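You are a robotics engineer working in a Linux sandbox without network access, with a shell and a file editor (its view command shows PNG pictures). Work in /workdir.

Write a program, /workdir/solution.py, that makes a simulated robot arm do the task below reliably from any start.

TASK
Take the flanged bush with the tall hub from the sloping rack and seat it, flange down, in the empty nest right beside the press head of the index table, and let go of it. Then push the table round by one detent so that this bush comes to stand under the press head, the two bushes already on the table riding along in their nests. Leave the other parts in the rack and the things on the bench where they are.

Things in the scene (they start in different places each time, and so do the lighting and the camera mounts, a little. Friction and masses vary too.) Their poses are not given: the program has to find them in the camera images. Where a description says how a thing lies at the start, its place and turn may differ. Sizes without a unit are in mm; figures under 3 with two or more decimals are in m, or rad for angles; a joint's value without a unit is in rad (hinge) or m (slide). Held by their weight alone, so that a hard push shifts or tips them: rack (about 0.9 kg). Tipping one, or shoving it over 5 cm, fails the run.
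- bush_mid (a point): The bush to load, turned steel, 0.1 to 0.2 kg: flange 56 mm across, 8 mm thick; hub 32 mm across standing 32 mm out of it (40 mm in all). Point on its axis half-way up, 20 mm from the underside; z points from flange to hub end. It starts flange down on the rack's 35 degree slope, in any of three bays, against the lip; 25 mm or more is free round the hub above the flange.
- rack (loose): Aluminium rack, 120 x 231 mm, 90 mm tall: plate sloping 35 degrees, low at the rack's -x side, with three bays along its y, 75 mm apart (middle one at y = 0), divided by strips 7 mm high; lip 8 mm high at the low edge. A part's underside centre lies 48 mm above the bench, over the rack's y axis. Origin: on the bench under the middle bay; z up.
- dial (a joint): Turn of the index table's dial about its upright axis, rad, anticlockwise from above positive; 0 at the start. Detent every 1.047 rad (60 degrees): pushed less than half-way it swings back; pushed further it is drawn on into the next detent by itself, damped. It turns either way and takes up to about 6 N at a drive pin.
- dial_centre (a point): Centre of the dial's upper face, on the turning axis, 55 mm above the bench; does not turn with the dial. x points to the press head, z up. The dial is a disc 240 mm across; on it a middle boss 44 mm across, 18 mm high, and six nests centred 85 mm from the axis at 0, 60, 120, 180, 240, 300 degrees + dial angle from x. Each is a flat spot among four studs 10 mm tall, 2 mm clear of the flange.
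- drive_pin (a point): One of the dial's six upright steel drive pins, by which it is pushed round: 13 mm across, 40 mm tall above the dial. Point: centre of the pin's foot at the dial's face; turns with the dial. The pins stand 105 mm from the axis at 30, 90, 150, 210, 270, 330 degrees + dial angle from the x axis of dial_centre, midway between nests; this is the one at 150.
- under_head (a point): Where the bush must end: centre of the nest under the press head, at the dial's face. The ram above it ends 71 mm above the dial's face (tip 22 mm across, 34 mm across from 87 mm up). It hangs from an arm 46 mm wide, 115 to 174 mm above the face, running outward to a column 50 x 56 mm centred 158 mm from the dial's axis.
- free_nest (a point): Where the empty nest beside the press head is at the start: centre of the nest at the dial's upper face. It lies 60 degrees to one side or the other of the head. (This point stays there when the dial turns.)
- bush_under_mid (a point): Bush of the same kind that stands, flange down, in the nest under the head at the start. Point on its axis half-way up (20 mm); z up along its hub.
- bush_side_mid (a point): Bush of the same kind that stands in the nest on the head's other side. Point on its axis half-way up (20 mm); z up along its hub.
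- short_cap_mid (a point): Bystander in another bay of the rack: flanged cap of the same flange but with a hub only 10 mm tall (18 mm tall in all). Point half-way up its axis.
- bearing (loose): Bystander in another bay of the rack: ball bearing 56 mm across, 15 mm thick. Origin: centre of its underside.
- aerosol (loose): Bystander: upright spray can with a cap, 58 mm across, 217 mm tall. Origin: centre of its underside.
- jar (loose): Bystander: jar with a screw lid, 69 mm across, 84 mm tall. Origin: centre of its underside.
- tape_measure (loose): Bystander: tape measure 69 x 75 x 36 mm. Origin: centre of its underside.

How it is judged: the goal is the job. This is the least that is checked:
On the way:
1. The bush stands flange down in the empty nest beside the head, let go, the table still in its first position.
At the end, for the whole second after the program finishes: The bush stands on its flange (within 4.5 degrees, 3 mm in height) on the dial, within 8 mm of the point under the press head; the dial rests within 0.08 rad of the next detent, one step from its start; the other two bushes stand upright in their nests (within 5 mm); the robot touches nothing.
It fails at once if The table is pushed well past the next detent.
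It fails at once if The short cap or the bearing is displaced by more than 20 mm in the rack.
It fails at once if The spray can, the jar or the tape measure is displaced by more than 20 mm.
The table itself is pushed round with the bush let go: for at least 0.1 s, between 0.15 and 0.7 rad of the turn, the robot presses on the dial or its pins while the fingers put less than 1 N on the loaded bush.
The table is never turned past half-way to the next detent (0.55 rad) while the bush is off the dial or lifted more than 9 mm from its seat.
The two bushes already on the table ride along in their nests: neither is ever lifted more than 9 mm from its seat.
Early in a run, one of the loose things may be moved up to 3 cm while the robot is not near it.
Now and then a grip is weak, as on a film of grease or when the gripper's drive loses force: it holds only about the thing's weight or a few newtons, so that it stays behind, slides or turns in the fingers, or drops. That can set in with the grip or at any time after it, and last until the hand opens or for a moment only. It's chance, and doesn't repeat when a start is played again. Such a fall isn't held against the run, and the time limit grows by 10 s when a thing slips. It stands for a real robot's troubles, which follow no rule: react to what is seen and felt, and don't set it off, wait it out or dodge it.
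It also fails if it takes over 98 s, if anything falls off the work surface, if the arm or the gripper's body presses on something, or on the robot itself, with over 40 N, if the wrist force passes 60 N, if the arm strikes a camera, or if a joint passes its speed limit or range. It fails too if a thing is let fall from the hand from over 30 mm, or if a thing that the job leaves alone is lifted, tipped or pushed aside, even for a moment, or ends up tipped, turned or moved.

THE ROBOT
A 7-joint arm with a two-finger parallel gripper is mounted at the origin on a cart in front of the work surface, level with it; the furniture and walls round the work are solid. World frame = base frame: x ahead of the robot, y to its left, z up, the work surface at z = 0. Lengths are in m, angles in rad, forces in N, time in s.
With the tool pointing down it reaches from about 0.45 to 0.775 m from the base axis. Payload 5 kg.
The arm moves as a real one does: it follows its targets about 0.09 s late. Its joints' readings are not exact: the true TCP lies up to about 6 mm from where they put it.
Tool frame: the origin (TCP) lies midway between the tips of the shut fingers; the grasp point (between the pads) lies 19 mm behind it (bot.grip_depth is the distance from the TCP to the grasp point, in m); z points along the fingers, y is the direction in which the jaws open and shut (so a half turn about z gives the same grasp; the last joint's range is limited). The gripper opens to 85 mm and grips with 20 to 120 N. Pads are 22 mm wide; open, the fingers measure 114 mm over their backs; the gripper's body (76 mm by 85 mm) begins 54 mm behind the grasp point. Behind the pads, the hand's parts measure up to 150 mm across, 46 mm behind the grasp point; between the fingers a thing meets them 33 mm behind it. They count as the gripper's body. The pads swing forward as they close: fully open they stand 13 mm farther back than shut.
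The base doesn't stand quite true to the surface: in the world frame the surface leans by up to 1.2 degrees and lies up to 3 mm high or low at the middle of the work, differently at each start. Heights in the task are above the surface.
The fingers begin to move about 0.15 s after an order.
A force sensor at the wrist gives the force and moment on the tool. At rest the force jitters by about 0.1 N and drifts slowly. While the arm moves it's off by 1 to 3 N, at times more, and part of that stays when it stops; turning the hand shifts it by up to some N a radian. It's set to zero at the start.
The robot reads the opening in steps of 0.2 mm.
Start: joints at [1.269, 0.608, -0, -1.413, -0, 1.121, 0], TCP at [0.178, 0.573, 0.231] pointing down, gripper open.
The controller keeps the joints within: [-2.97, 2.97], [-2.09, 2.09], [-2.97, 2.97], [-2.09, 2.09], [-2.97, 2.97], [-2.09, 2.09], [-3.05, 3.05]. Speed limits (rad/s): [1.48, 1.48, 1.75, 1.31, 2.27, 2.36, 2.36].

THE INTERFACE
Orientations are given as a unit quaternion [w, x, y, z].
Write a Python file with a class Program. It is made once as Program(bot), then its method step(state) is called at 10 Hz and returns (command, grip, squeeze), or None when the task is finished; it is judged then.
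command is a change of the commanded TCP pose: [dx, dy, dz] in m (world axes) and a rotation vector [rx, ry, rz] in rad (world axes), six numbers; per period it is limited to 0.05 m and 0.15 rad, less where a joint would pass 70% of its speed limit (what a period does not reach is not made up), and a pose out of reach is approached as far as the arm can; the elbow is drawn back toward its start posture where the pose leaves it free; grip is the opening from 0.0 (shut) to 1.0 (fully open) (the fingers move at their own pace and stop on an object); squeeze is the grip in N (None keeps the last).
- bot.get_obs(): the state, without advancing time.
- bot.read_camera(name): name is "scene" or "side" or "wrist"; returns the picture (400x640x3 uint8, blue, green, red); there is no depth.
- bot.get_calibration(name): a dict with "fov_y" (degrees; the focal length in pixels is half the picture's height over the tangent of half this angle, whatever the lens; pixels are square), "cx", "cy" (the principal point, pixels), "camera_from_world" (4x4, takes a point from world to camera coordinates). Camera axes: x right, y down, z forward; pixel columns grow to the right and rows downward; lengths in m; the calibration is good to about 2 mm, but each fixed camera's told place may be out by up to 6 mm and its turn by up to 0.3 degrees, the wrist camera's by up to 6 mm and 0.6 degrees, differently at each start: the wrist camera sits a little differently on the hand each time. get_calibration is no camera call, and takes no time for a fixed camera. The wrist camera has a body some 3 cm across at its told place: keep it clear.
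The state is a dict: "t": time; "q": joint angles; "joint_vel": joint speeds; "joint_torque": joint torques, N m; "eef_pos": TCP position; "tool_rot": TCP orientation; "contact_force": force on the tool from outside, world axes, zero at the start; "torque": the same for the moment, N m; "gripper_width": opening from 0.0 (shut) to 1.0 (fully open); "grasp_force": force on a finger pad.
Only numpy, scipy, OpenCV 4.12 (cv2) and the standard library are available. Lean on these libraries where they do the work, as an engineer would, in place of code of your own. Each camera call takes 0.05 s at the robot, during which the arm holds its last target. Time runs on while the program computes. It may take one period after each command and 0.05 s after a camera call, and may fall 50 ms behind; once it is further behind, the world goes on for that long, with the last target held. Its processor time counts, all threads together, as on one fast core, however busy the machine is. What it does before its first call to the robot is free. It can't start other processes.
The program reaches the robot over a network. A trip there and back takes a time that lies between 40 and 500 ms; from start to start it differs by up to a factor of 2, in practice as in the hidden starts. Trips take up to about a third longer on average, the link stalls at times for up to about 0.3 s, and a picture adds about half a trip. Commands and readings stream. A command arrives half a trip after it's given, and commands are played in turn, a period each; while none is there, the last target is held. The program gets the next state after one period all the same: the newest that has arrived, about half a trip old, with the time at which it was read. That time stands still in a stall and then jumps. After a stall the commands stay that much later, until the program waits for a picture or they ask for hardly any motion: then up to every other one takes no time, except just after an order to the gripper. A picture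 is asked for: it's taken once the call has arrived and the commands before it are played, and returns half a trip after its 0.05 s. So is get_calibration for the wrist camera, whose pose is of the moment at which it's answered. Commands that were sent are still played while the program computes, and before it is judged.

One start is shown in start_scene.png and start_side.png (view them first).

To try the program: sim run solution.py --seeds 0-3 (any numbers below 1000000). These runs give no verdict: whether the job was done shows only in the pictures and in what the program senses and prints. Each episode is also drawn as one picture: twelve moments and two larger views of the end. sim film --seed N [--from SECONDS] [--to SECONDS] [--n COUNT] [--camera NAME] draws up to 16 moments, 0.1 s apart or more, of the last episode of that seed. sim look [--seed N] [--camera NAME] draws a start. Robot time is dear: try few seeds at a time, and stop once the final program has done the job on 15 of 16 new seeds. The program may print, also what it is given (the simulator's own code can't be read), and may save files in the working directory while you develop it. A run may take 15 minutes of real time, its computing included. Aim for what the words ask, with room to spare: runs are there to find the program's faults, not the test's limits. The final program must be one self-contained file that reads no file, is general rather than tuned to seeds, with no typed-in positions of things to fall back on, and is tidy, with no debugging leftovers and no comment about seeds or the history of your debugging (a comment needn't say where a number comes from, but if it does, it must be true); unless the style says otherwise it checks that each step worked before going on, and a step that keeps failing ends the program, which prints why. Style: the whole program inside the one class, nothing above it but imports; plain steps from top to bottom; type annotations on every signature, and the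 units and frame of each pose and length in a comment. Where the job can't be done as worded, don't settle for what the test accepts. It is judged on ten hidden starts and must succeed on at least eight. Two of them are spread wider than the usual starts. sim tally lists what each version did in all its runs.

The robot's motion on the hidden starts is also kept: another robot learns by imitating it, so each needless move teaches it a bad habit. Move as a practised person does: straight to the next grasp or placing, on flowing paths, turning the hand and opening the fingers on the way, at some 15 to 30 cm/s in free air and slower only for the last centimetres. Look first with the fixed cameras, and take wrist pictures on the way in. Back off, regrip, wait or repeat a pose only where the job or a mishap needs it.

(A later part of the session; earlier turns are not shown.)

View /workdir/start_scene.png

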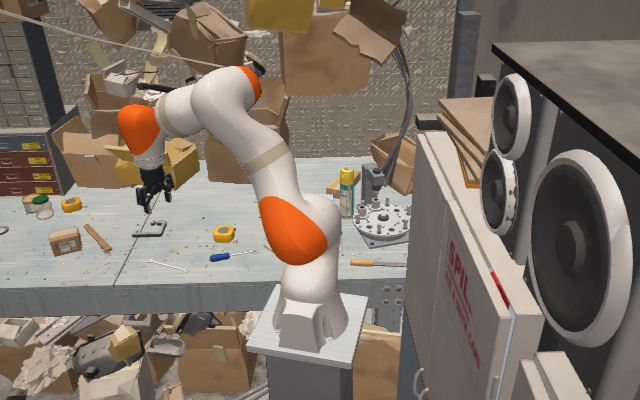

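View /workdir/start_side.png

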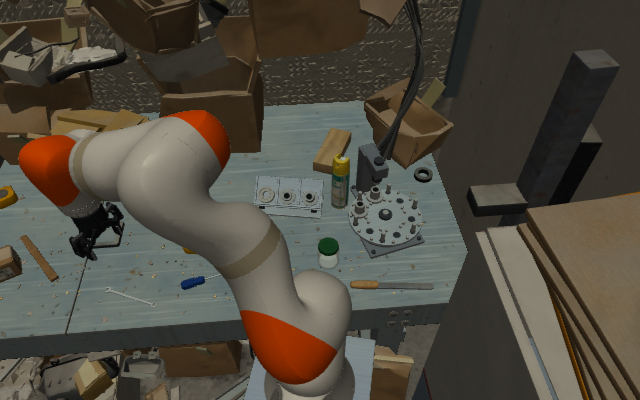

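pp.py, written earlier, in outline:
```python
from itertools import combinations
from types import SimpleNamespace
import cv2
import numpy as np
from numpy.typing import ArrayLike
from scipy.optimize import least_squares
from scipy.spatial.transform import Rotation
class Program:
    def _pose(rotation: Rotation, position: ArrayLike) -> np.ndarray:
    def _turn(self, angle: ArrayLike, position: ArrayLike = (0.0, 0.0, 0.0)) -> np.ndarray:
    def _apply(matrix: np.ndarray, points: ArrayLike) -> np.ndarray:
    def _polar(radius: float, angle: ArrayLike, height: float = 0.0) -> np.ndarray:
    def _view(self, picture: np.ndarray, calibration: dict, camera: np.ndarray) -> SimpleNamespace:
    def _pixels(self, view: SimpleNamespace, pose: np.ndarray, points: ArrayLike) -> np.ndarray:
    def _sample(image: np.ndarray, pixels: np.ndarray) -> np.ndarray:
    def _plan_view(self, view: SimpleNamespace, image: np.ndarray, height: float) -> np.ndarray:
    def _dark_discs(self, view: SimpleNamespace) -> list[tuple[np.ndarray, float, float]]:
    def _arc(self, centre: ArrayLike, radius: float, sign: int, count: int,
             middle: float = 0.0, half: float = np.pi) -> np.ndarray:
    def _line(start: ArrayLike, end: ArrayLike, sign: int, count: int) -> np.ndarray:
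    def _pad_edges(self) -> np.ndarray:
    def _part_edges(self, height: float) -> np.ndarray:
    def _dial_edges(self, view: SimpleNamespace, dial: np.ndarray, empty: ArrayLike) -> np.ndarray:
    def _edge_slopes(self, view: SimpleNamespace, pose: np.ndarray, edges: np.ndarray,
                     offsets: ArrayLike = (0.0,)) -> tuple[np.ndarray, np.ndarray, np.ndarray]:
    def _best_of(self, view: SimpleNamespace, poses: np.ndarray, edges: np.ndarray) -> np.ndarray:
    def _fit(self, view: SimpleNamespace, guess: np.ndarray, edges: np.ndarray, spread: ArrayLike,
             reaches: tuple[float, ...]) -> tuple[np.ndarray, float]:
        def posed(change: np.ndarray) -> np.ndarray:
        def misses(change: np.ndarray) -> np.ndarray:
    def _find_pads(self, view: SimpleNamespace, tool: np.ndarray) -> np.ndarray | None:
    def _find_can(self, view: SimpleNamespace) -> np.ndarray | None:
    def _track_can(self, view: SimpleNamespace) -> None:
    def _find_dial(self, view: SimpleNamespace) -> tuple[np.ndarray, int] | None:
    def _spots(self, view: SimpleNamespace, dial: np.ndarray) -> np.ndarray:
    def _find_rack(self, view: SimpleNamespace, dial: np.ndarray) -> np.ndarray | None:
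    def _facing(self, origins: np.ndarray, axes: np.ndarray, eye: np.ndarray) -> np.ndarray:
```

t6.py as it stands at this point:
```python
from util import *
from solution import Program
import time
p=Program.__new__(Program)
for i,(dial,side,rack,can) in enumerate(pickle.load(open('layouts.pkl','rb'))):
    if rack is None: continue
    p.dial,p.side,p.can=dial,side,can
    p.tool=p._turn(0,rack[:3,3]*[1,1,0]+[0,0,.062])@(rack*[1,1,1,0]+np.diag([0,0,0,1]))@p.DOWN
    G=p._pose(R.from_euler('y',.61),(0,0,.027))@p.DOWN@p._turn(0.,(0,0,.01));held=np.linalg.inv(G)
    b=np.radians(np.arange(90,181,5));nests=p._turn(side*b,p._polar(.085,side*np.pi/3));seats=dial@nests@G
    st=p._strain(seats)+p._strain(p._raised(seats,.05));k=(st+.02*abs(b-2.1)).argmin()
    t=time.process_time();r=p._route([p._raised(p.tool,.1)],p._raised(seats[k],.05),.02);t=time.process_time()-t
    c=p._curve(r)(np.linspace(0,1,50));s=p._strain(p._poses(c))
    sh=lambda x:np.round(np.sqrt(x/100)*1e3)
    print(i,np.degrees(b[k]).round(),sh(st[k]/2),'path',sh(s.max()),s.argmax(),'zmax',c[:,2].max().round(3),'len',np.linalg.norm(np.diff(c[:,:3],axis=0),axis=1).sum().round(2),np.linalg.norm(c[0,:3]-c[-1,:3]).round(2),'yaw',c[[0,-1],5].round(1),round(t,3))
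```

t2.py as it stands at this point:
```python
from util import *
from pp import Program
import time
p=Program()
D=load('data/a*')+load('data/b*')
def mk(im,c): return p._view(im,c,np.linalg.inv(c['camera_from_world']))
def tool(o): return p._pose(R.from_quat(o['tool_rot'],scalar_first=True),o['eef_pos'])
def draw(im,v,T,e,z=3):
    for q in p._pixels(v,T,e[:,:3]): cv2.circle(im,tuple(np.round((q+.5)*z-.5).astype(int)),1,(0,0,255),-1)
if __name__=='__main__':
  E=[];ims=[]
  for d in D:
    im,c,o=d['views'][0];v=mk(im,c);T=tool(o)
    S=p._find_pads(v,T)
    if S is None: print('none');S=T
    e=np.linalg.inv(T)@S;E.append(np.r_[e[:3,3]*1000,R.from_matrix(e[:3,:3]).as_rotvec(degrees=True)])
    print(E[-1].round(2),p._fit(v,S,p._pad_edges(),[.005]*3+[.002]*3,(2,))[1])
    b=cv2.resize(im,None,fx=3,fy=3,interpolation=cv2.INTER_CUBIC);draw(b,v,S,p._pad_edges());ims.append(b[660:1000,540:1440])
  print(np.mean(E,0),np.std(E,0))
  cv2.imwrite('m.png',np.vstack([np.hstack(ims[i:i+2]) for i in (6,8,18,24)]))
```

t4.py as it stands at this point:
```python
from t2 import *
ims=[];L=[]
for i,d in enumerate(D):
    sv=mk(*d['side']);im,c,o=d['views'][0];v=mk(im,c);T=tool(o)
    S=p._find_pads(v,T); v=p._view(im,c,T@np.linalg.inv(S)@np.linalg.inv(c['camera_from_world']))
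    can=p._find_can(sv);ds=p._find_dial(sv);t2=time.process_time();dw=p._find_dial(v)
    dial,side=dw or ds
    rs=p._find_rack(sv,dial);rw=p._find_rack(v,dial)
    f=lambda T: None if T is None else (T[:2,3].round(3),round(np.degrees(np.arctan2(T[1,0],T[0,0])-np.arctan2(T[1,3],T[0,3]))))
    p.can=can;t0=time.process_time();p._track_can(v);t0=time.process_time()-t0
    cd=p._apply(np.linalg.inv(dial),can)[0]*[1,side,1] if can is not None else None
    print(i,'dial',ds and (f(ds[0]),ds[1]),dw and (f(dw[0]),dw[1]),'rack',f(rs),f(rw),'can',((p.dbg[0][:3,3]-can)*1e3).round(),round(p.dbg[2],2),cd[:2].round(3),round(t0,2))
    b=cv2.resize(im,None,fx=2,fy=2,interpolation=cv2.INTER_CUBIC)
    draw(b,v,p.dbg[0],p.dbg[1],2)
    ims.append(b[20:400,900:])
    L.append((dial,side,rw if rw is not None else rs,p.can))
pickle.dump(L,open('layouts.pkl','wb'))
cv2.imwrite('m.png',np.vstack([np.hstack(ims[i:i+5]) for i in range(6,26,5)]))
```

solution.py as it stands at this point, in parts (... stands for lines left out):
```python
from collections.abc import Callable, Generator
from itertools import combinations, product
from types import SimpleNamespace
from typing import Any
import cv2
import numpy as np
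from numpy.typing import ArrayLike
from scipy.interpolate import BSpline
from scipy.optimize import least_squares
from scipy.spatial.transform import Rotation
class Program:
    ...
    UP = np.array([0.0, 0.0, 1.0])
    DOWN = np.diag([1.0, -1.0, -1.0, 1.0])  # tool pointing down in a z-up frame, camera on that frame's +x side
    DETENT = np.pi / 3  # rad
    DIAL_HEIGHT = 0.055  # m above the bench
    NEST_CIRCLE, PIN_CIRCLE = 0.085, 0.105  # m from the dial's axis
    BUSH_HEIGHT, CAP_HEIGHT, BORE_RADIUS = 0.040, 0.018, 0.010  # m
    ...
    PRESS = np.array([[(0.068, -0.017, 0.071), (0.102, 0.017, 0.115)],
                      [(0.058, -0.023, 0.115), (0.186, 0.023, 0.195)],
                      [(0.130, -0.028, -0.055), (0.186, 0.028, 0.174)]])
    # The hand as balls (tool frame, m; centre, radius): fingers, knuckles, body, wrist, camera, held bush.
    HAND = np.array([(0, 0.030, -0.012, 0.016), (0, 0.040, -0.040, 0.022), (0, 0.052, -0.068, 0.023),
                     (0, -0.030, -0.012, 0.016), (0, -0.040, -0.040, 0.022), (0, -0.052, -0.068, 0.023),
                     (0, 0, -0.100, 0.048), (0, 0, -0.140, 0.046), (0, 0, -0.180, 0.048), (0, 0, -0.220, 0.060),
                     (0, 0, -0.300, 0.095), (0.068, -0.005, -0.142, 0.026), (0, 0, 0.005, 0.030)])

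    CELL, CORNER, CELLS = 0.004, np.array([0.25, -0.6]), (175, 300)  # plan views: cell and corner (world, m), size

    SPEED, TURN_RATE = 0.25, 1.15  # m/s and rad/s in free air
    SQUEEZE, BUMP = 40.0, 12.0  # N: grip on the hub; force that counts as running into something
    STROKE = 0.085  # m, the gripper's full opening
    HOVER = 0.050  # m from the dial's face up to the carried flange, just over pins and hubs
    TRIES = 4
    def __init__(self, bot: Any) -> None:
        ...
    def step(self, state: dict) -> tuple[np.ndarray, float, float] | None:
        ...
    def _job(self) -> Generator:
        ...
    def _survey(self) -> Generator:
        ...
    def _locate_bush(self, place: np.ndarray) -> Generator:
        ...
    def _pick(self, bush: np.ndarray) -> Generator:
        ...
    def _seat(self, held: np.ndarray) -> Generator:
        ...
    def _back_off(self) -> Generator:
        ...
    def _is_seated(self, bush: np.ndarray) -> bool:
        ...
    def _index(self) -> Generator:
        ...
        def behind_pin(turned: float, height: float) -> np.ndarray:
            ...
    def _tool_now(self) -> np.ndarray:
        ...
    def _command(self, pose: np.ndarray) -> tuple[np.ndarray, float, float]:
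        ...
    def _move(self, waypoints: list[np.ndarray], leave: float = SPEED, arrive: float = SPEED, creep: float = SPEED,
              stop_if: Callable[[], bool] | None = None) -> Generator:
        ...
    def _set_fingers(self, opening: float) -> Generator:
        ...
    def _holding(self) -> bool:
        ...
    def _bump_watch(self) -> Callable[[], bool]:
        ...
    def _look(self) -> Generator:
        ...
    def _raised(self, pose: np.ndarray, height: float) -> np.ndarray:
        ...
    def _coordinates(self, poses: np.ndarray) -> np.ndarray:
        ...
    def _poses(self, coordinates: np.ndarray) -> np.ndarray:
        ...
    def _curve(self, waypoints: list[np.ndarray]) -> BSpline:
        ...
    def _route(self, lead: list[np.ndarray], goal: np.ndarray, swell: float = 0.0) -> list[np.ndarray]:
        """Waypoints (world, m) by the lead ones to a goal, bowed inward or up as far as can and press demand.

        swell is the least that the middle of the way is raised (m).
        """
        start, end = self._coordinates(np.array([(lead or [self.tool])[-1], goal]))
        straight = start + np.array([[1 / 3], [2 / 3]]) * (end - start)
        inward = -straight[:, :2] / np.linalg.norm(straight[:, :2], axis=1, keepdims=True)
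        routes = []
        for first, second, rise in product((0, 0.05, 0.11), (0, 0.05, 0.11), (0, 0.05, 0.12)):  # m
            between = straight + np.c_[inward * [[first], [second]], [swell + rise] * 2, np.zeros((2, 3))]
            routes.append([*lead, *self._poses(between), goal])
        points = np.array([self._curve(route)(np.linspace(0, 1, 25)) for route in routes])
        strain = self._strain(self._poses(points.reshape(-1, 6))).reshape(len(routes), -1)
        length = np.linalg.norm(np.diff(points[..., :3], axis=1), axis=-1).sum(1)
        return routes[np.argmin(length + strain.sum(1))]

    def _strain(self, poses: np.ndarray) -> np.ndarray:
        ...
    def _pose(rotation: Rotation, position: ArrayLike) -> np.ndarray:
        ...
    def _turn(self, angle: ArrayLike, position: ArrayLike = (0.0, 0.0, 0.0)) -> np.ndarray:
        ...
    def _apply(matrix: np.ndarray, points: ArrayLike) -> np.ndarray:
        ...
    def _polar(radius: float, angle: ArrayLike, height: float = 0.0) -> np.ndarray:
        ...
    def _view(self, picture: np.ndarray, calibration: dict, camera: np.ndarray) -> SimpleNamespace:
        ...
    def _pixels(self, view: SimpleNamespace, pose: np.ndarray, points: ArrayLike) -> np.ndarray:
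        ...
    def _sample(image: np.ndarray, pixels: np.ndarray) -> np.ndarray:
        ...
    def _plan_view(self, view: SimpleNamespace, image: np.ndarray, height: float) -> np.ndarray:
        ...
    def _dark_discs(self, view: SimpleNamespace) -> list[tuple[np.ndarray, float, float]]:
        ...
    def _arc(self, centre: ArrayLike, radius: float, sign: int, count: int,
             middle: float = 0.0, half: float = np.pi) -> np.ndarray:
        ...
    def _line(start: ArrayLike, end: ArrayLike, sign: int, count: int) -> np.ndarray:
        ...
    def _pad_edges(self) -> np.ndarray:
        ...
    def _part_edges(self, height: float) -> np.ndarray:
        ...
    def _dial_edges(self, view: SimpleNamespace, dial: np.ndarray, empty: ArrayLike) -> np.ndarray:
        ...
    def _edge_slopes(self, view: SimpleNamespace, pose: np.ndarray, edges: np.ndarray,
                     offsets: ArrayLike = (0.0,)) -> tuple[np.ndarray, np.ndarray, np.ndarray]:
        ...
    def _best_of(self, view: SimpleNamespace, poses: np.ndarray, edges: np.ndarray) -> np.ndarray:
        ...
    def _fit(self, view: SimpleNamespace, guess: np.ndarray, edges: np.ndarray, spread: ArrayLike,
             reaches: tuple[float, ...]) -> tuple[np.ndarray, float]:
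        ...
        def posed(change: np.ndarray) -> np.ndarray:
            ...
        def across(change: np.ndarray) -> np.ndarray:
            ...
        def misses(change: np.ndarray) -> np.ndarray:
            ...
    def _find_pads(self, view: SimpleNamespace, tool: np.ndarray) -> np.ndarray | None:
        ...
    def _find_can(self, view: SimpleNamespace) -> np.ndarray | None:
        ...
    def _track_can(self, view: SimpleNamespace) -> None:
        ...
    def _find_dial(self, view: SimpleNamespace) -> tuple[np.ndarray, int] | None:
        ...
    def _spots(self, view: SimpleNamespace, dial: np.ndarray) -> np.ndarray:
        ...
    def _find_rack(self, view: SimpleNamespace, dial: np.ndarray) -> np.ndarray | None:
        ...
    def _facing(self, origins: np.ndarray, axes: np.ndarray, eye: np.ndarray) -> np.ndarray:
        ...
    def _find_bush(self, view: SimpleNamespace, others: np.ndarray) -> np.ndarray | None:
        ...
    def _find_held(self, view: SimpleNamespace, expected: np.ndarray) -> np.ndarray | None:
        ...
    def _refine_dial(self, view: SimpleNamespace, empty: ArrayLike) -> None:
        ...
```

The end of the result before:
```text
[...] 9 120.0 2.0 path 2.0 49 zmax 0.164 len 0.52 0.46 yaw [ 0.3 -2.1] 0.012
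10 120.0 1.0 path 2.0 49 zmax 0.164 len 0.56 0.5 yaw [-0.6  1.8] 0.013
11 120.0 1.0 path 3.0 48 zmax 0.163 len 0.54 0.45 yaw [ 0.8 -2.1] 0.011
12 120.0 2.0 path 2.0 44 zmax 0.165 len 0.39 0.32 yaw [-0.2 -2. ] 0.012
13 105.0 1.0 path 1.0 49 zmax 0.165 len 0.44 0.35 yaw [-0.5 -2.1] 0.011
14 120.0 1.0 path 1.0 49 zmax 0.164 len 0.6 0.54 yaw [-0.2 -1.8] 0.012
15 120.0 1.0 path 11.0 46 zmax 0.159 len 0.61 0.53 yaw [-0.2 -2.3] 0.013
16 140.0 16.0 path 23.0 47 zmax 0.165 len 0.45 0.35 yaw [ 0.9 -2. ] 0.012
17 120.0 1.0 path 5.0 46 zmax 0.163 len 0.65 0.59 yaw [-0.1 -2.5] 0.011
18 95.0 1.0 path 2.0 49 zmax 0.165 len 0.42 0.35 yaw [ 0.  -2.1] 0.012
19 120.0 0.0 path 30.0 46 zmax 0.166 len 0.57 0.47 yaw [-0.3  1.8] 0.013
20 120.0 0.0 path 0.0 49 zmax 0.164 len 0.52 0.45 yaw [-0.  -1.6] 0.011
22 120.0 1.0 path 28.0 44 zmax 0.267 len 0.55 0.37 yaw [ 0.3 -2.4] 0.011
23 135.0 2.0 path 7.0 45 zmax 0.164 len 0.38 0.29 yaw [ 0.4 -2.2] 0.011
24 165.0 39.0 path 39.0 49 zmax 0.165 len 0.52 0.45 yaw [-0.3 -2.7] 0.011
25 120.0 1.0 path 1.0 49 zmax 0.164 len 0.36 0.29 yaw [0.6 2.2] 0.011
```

```bash
cd /workdir; python3 - <<'E'
s=open('solution.py').read()
a=s.index("    HAND = ");b=s.index("    CELL, CORNER")
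s=s[:a]+'''    HAND = np.array([(0, 0.028, -0.014, 0.015), (0, 0.044, -0.045, 0.018), (0, 0.052, -0.070, 0.018),
                     (0, -0.028, -0.014, 0.015), (0, -0.044, -0.045, 0.018), (0, -0.052, -0.070, 0.018),
                     (0, 0.052, -0.095, 0.019), (0, -0.052, -0.095, 0.019), (0, 0, -0.105, 0.046),
                     (0, 0, -0.140, 0.044), (0, 0, -0.180, 0.048), (0, 0, -0.220, 0.060), (0, 0, -0.300, 0.095),
                     (0.068, -0.005, -0.142, 0.026), (0, 0, 0.005, 0.030)])

'''+s[b:]
a=s.index("        straight = start");b=s.index("        strain = self._strain(self._poses(points")
s=s[:a]+'''        routes = []
        for late, first, second, rise in product((0.67, 0.9, 1.1), (0, 0.05, 0.11), (0, 0.05, 0.10, 0.16), (0, 0.06, 0.13)):
            between = start + np.array([[late / 2], [min(late, 1.0)]]) * (end - start)
            between[1, :2] = start[:2] + late * (end - start)[:2]
            between[:, :2] *= 1 - np.array([[first], [second]]) / np.linalg.norm(between[:, :2], axis=1, keepdims=True)
            between[:, 2] += swell + rise
            routes.append([*lead, *self._poses(between), goal])
        points = np.array([self._curve(route)(np.linspace(0, 1, 30)) for route in routes])
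'''+s[b:]
open('solution.py','w').write(s)
E
sed -i 's/^from pp import Program/from solution import Program/; s/^p=Program()/p=Program.__new__(Program)/' t2.py; sed -i 's/((p.dbg\[0\]\[:3,3\]-can)\*1e3).round(),round(p.dbg\[2\],2)/((p.can-can)*1e3).round()/; /p.dbg/d' t4.py; python3 t4.py | sed 's/.*can//' | paste - - ; python3 t6.py
```

```text
 [ 5.  3. -0.] [0.104 0.239] 0.04	 [0. 0. 0.] [ 0.175 -0.115] 0.03
 [ 4. -1.  0.] [ 0.144 -0.167] 0.03	 [ -7. -13.   0.] [0.166 0.23 ] 0.03
 [ 1. -2.  0.] [0.146 0.274] 0.03	 [0. 0. 0.] [0.149 0.128] 0.03
 [-12.  -8.  -0.] [ 0.207 -0.139] 0.02	 [6. 2. 0.] [ 0.146 -0.201] 0.02
 [ 13. -11.   0.] [0.13  0.199] 0.03	 [18. -8.  0.] [0.174 0.302] 0.03
 [ -3. -18.  -0.] [0.132 0.283] 0.03	 [  2. -10.  -0.] [ 0.085 -0.175] 0.03
 [  3. -16.   0.] [0.091 0.218] 0.03	 [18. -4.  0.] [0.209 0.195] 0.03
 [11. -5.  0.] [0.057 0.351] 0.02	 [11. -3. -0.] [ 0.056 -0.242] 0.03
 [-7. -4.  0.] [0.056 0.213] 0.03	 [ 3. -0.  0.] [ 0.01  -0.204] 0.02
 [ 7. -6.  0.] [0.253 0.142] 0.02	 [  7. -14.   0.] [ 0.182 -0.175] 0.03
 [-4. -9. -0.] [0.03  0.322] 0.03	 [11. -7.  0.] [0.131 0.19 ] 0.03
 [ 14. -16.  -0.] [ 0.144 -0.163] 0.03	 [16. -4.  0.] [0.113 0.194] 0.03
 [4. 0. 0.] [0.077 0.166] 0.03	 [ 7. -6. -0.] [0.178 0.139] 0.03
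0 120.0 1.0 path 1.0 49 zmax 0.161 len 0.36 0.3 yaw [-0.3 -1.5] 0.049
1 120.0 1.0 path 5.0 42 zmax 0.159 len 0.54 0.43 yaw [ 0.3 -2. ] 0.046
2 120.0 1.0 path 3.0 48 zmax 0.16 len 0.63 0.57 yaw [-0.2  2.1] 0.047
3 120.0 1.0 path 1.0 49 zmax 0.161 len 0.53 0.47 yaw [0.3 2.1] 0.047
4 120.0 1.0 path 1.0 49 zmax 0.163 len 0.53 0.46 yaw [ 0.1 -2. ] 0.046
5 125.0 1.0 path 3.0 43 zmax 0.16 len 0.31 0.24 yaw [-0.   2.1] 0.046
6 120.0 1.0 path 5.0 48 zmax 0.161 len 0.65 0.55 yaw [ 0.4 -1.8] 0.044
7 120.0 1.0 path 5.0 48 zmax 0.161 len 0.69 0.6 yaw [-0.1 -1.9] 0.045
8 120.0 1.0 path 1.0 49 zmax 0.163 len 0.41 0.35 yaw [-0.2 -2.1] 0.048
9 120.0 3.0 path 2.0 49 zmax 0.161 len 0.51 0.46 yaw [ 0.3 -2.1] 0.05
10 120.0 1.0 path 1.0 49 zmax 0.161 len 0.55 0.5 yaw [-0.6  1.8] 0.05
11 120.0 1.0 path 3.0 41 zmax 0.16 len 0.52 0.45 yaw [ 0.8 -2.1] 0.048
12 120.0 1.0 path 1.0 49 zmax 0.161 len 0.39 0.32 yaw [-0.2 -2. ] 0.046
13 105.0 3.0 path 2.0 49 zmax 0.162 len 0.43 0.35 yaw [-0.5 -2.1] 0.046
14 120.0 1.0 path 1.0 49 zmax 0.161 len 0.6 0.54 yaw [-0.2 -1.8] 0.046
15 120.0 1.0 path 1.0 49 zmax 0.159 len 0.61 0.53 yaw [-0.2 -2.3] 0.047
16 150.0 9.0 path 9.0 49 zmax 0.159 len 0.43 0.35 yaw [ 0.9 -2.2] 0.049
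17 120.0 1.0 path 1.0 49 zmax 0.161 len 0.64 0.59 yaw [-0.1 -2.5] 0.048
18 95.0 1.0 path 1.0 49 zmax 0.163 len 0.41 0.35 yaw [ 0.  -2.1] 0.047
19 120.0 1.0 path 1.0 48 zmax 0.16 len 0.56 0.47 yaw [-0.3  1.8] 0.047
20 120.0 1.0 path 1.0 49 zmax 0.16 len 0.51 0.45 yaw [-0.  -1.6] 0.046
22 120.0 1.0 path 1.0 49 zmax 0.267 len 0.58 0.37 yaw [ 0.3 -2.4] 0.05
23 120.0 1.0 path 1.0 49 zmax 0.16 len 0.37 0.29 yaw [ 0.4 -1.9] 0.05
24 160.0 27.0 path 27.0 49 zmax 0.165 len 0.52 0.45 yaw [-0.3 -2.6] 0.051
25 120.0 1.0 path 1.0 49 zmax 0.161 len 0.35 0.29 yaw [0.6 2.2] 0.048
```

```bash
cd /workdir; python3 mkdev.py; sim run dev.py --seeds 0-1
```

```text
seed 0: stopped at 13.82 s: the arm or the gripper's body pressed on something with over 40 N (arm forearm on post_black_c2) (13.82 s, 0.67 s of it while the program computed)
  peaks (forces smoothed over 0.04 s; joint_speed as a share of its limit): {'wrist_N': 25.68, 'joint_speed': 0.63}
  printed:
    look 0 t 3.5 trackerr 0.0 0.0 q [ 0.72  0.15 -0.33 -1.93  0.06  0.9  -0.06]
    look 1 t 5.6 trackerr 0.1 0.0 q [ 0.38  0.8  -0.23 -1.24  0.18  1.12 -0.07]
      bush [0.6379 0.2435 0.0554] tilt 34.6 miss [ 69.3 510.4   3.5] False
    look 2 t 11.3 trackerr 0.1 0.0 q [-0.64  0.87 -0.13 -1.44  0.8   1.12  0.93]
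      held change [-0.  0.  0.] [-0. -0. -0.]
    The bush did not go down into the nest.
seed 1: ran (17.93 s, 0.77 s of it while the program computed)
  peaks (forces smoothed over 0.04 s; joint_speed as a share of its limit): {'wrist_N': 11.25, 'joint_speed': 0.69}
  printed:
    look 0 t 3.1 trackerr 0.1 0.0 q [ 0.75  0.12 -0.36 -1.99  0.07  0.71 -0.06]
    look 1 t 5.2 trackerr 0.1 0.0 q [ 0.27  0.64 -0.39 -1.55  0.28  1.    0.05]
      bush [ 0.5831 -0.0345  0.0457] tilt 34.3 miss [-173.5 -267.   -10.1] False
    look 2 t 9.9 trackerr 0.1 0.0 q [ 0.15  0.84  0.07 -1.47  0.75  0.87  1.24]
      held change [0. 0. 0.] [ 0.  0. -0.]
    look 3 t 12.8 trackerr 0.3 0.0 q [ 0.05  0.87  0.24 -1.45  0.61  0.84  1.34]
    look 4 t 16.5 trackerr 0.0 0.0 q [ 0.35  0.61  0.06 -1.51 -0.01  1.04  1.72]
    Done: the bush stands under the press head.
    /workdir/data/r1799218349.22.pkl
seed 0 drawn, picture: /workdir/pics/film_29_0.png
seed 1 drawn, picture: /workdir/pics/film_29_1.png
2 run
```

View /workdir/pics/film_29_0.png

View /workdir/pics/film_29_1.png

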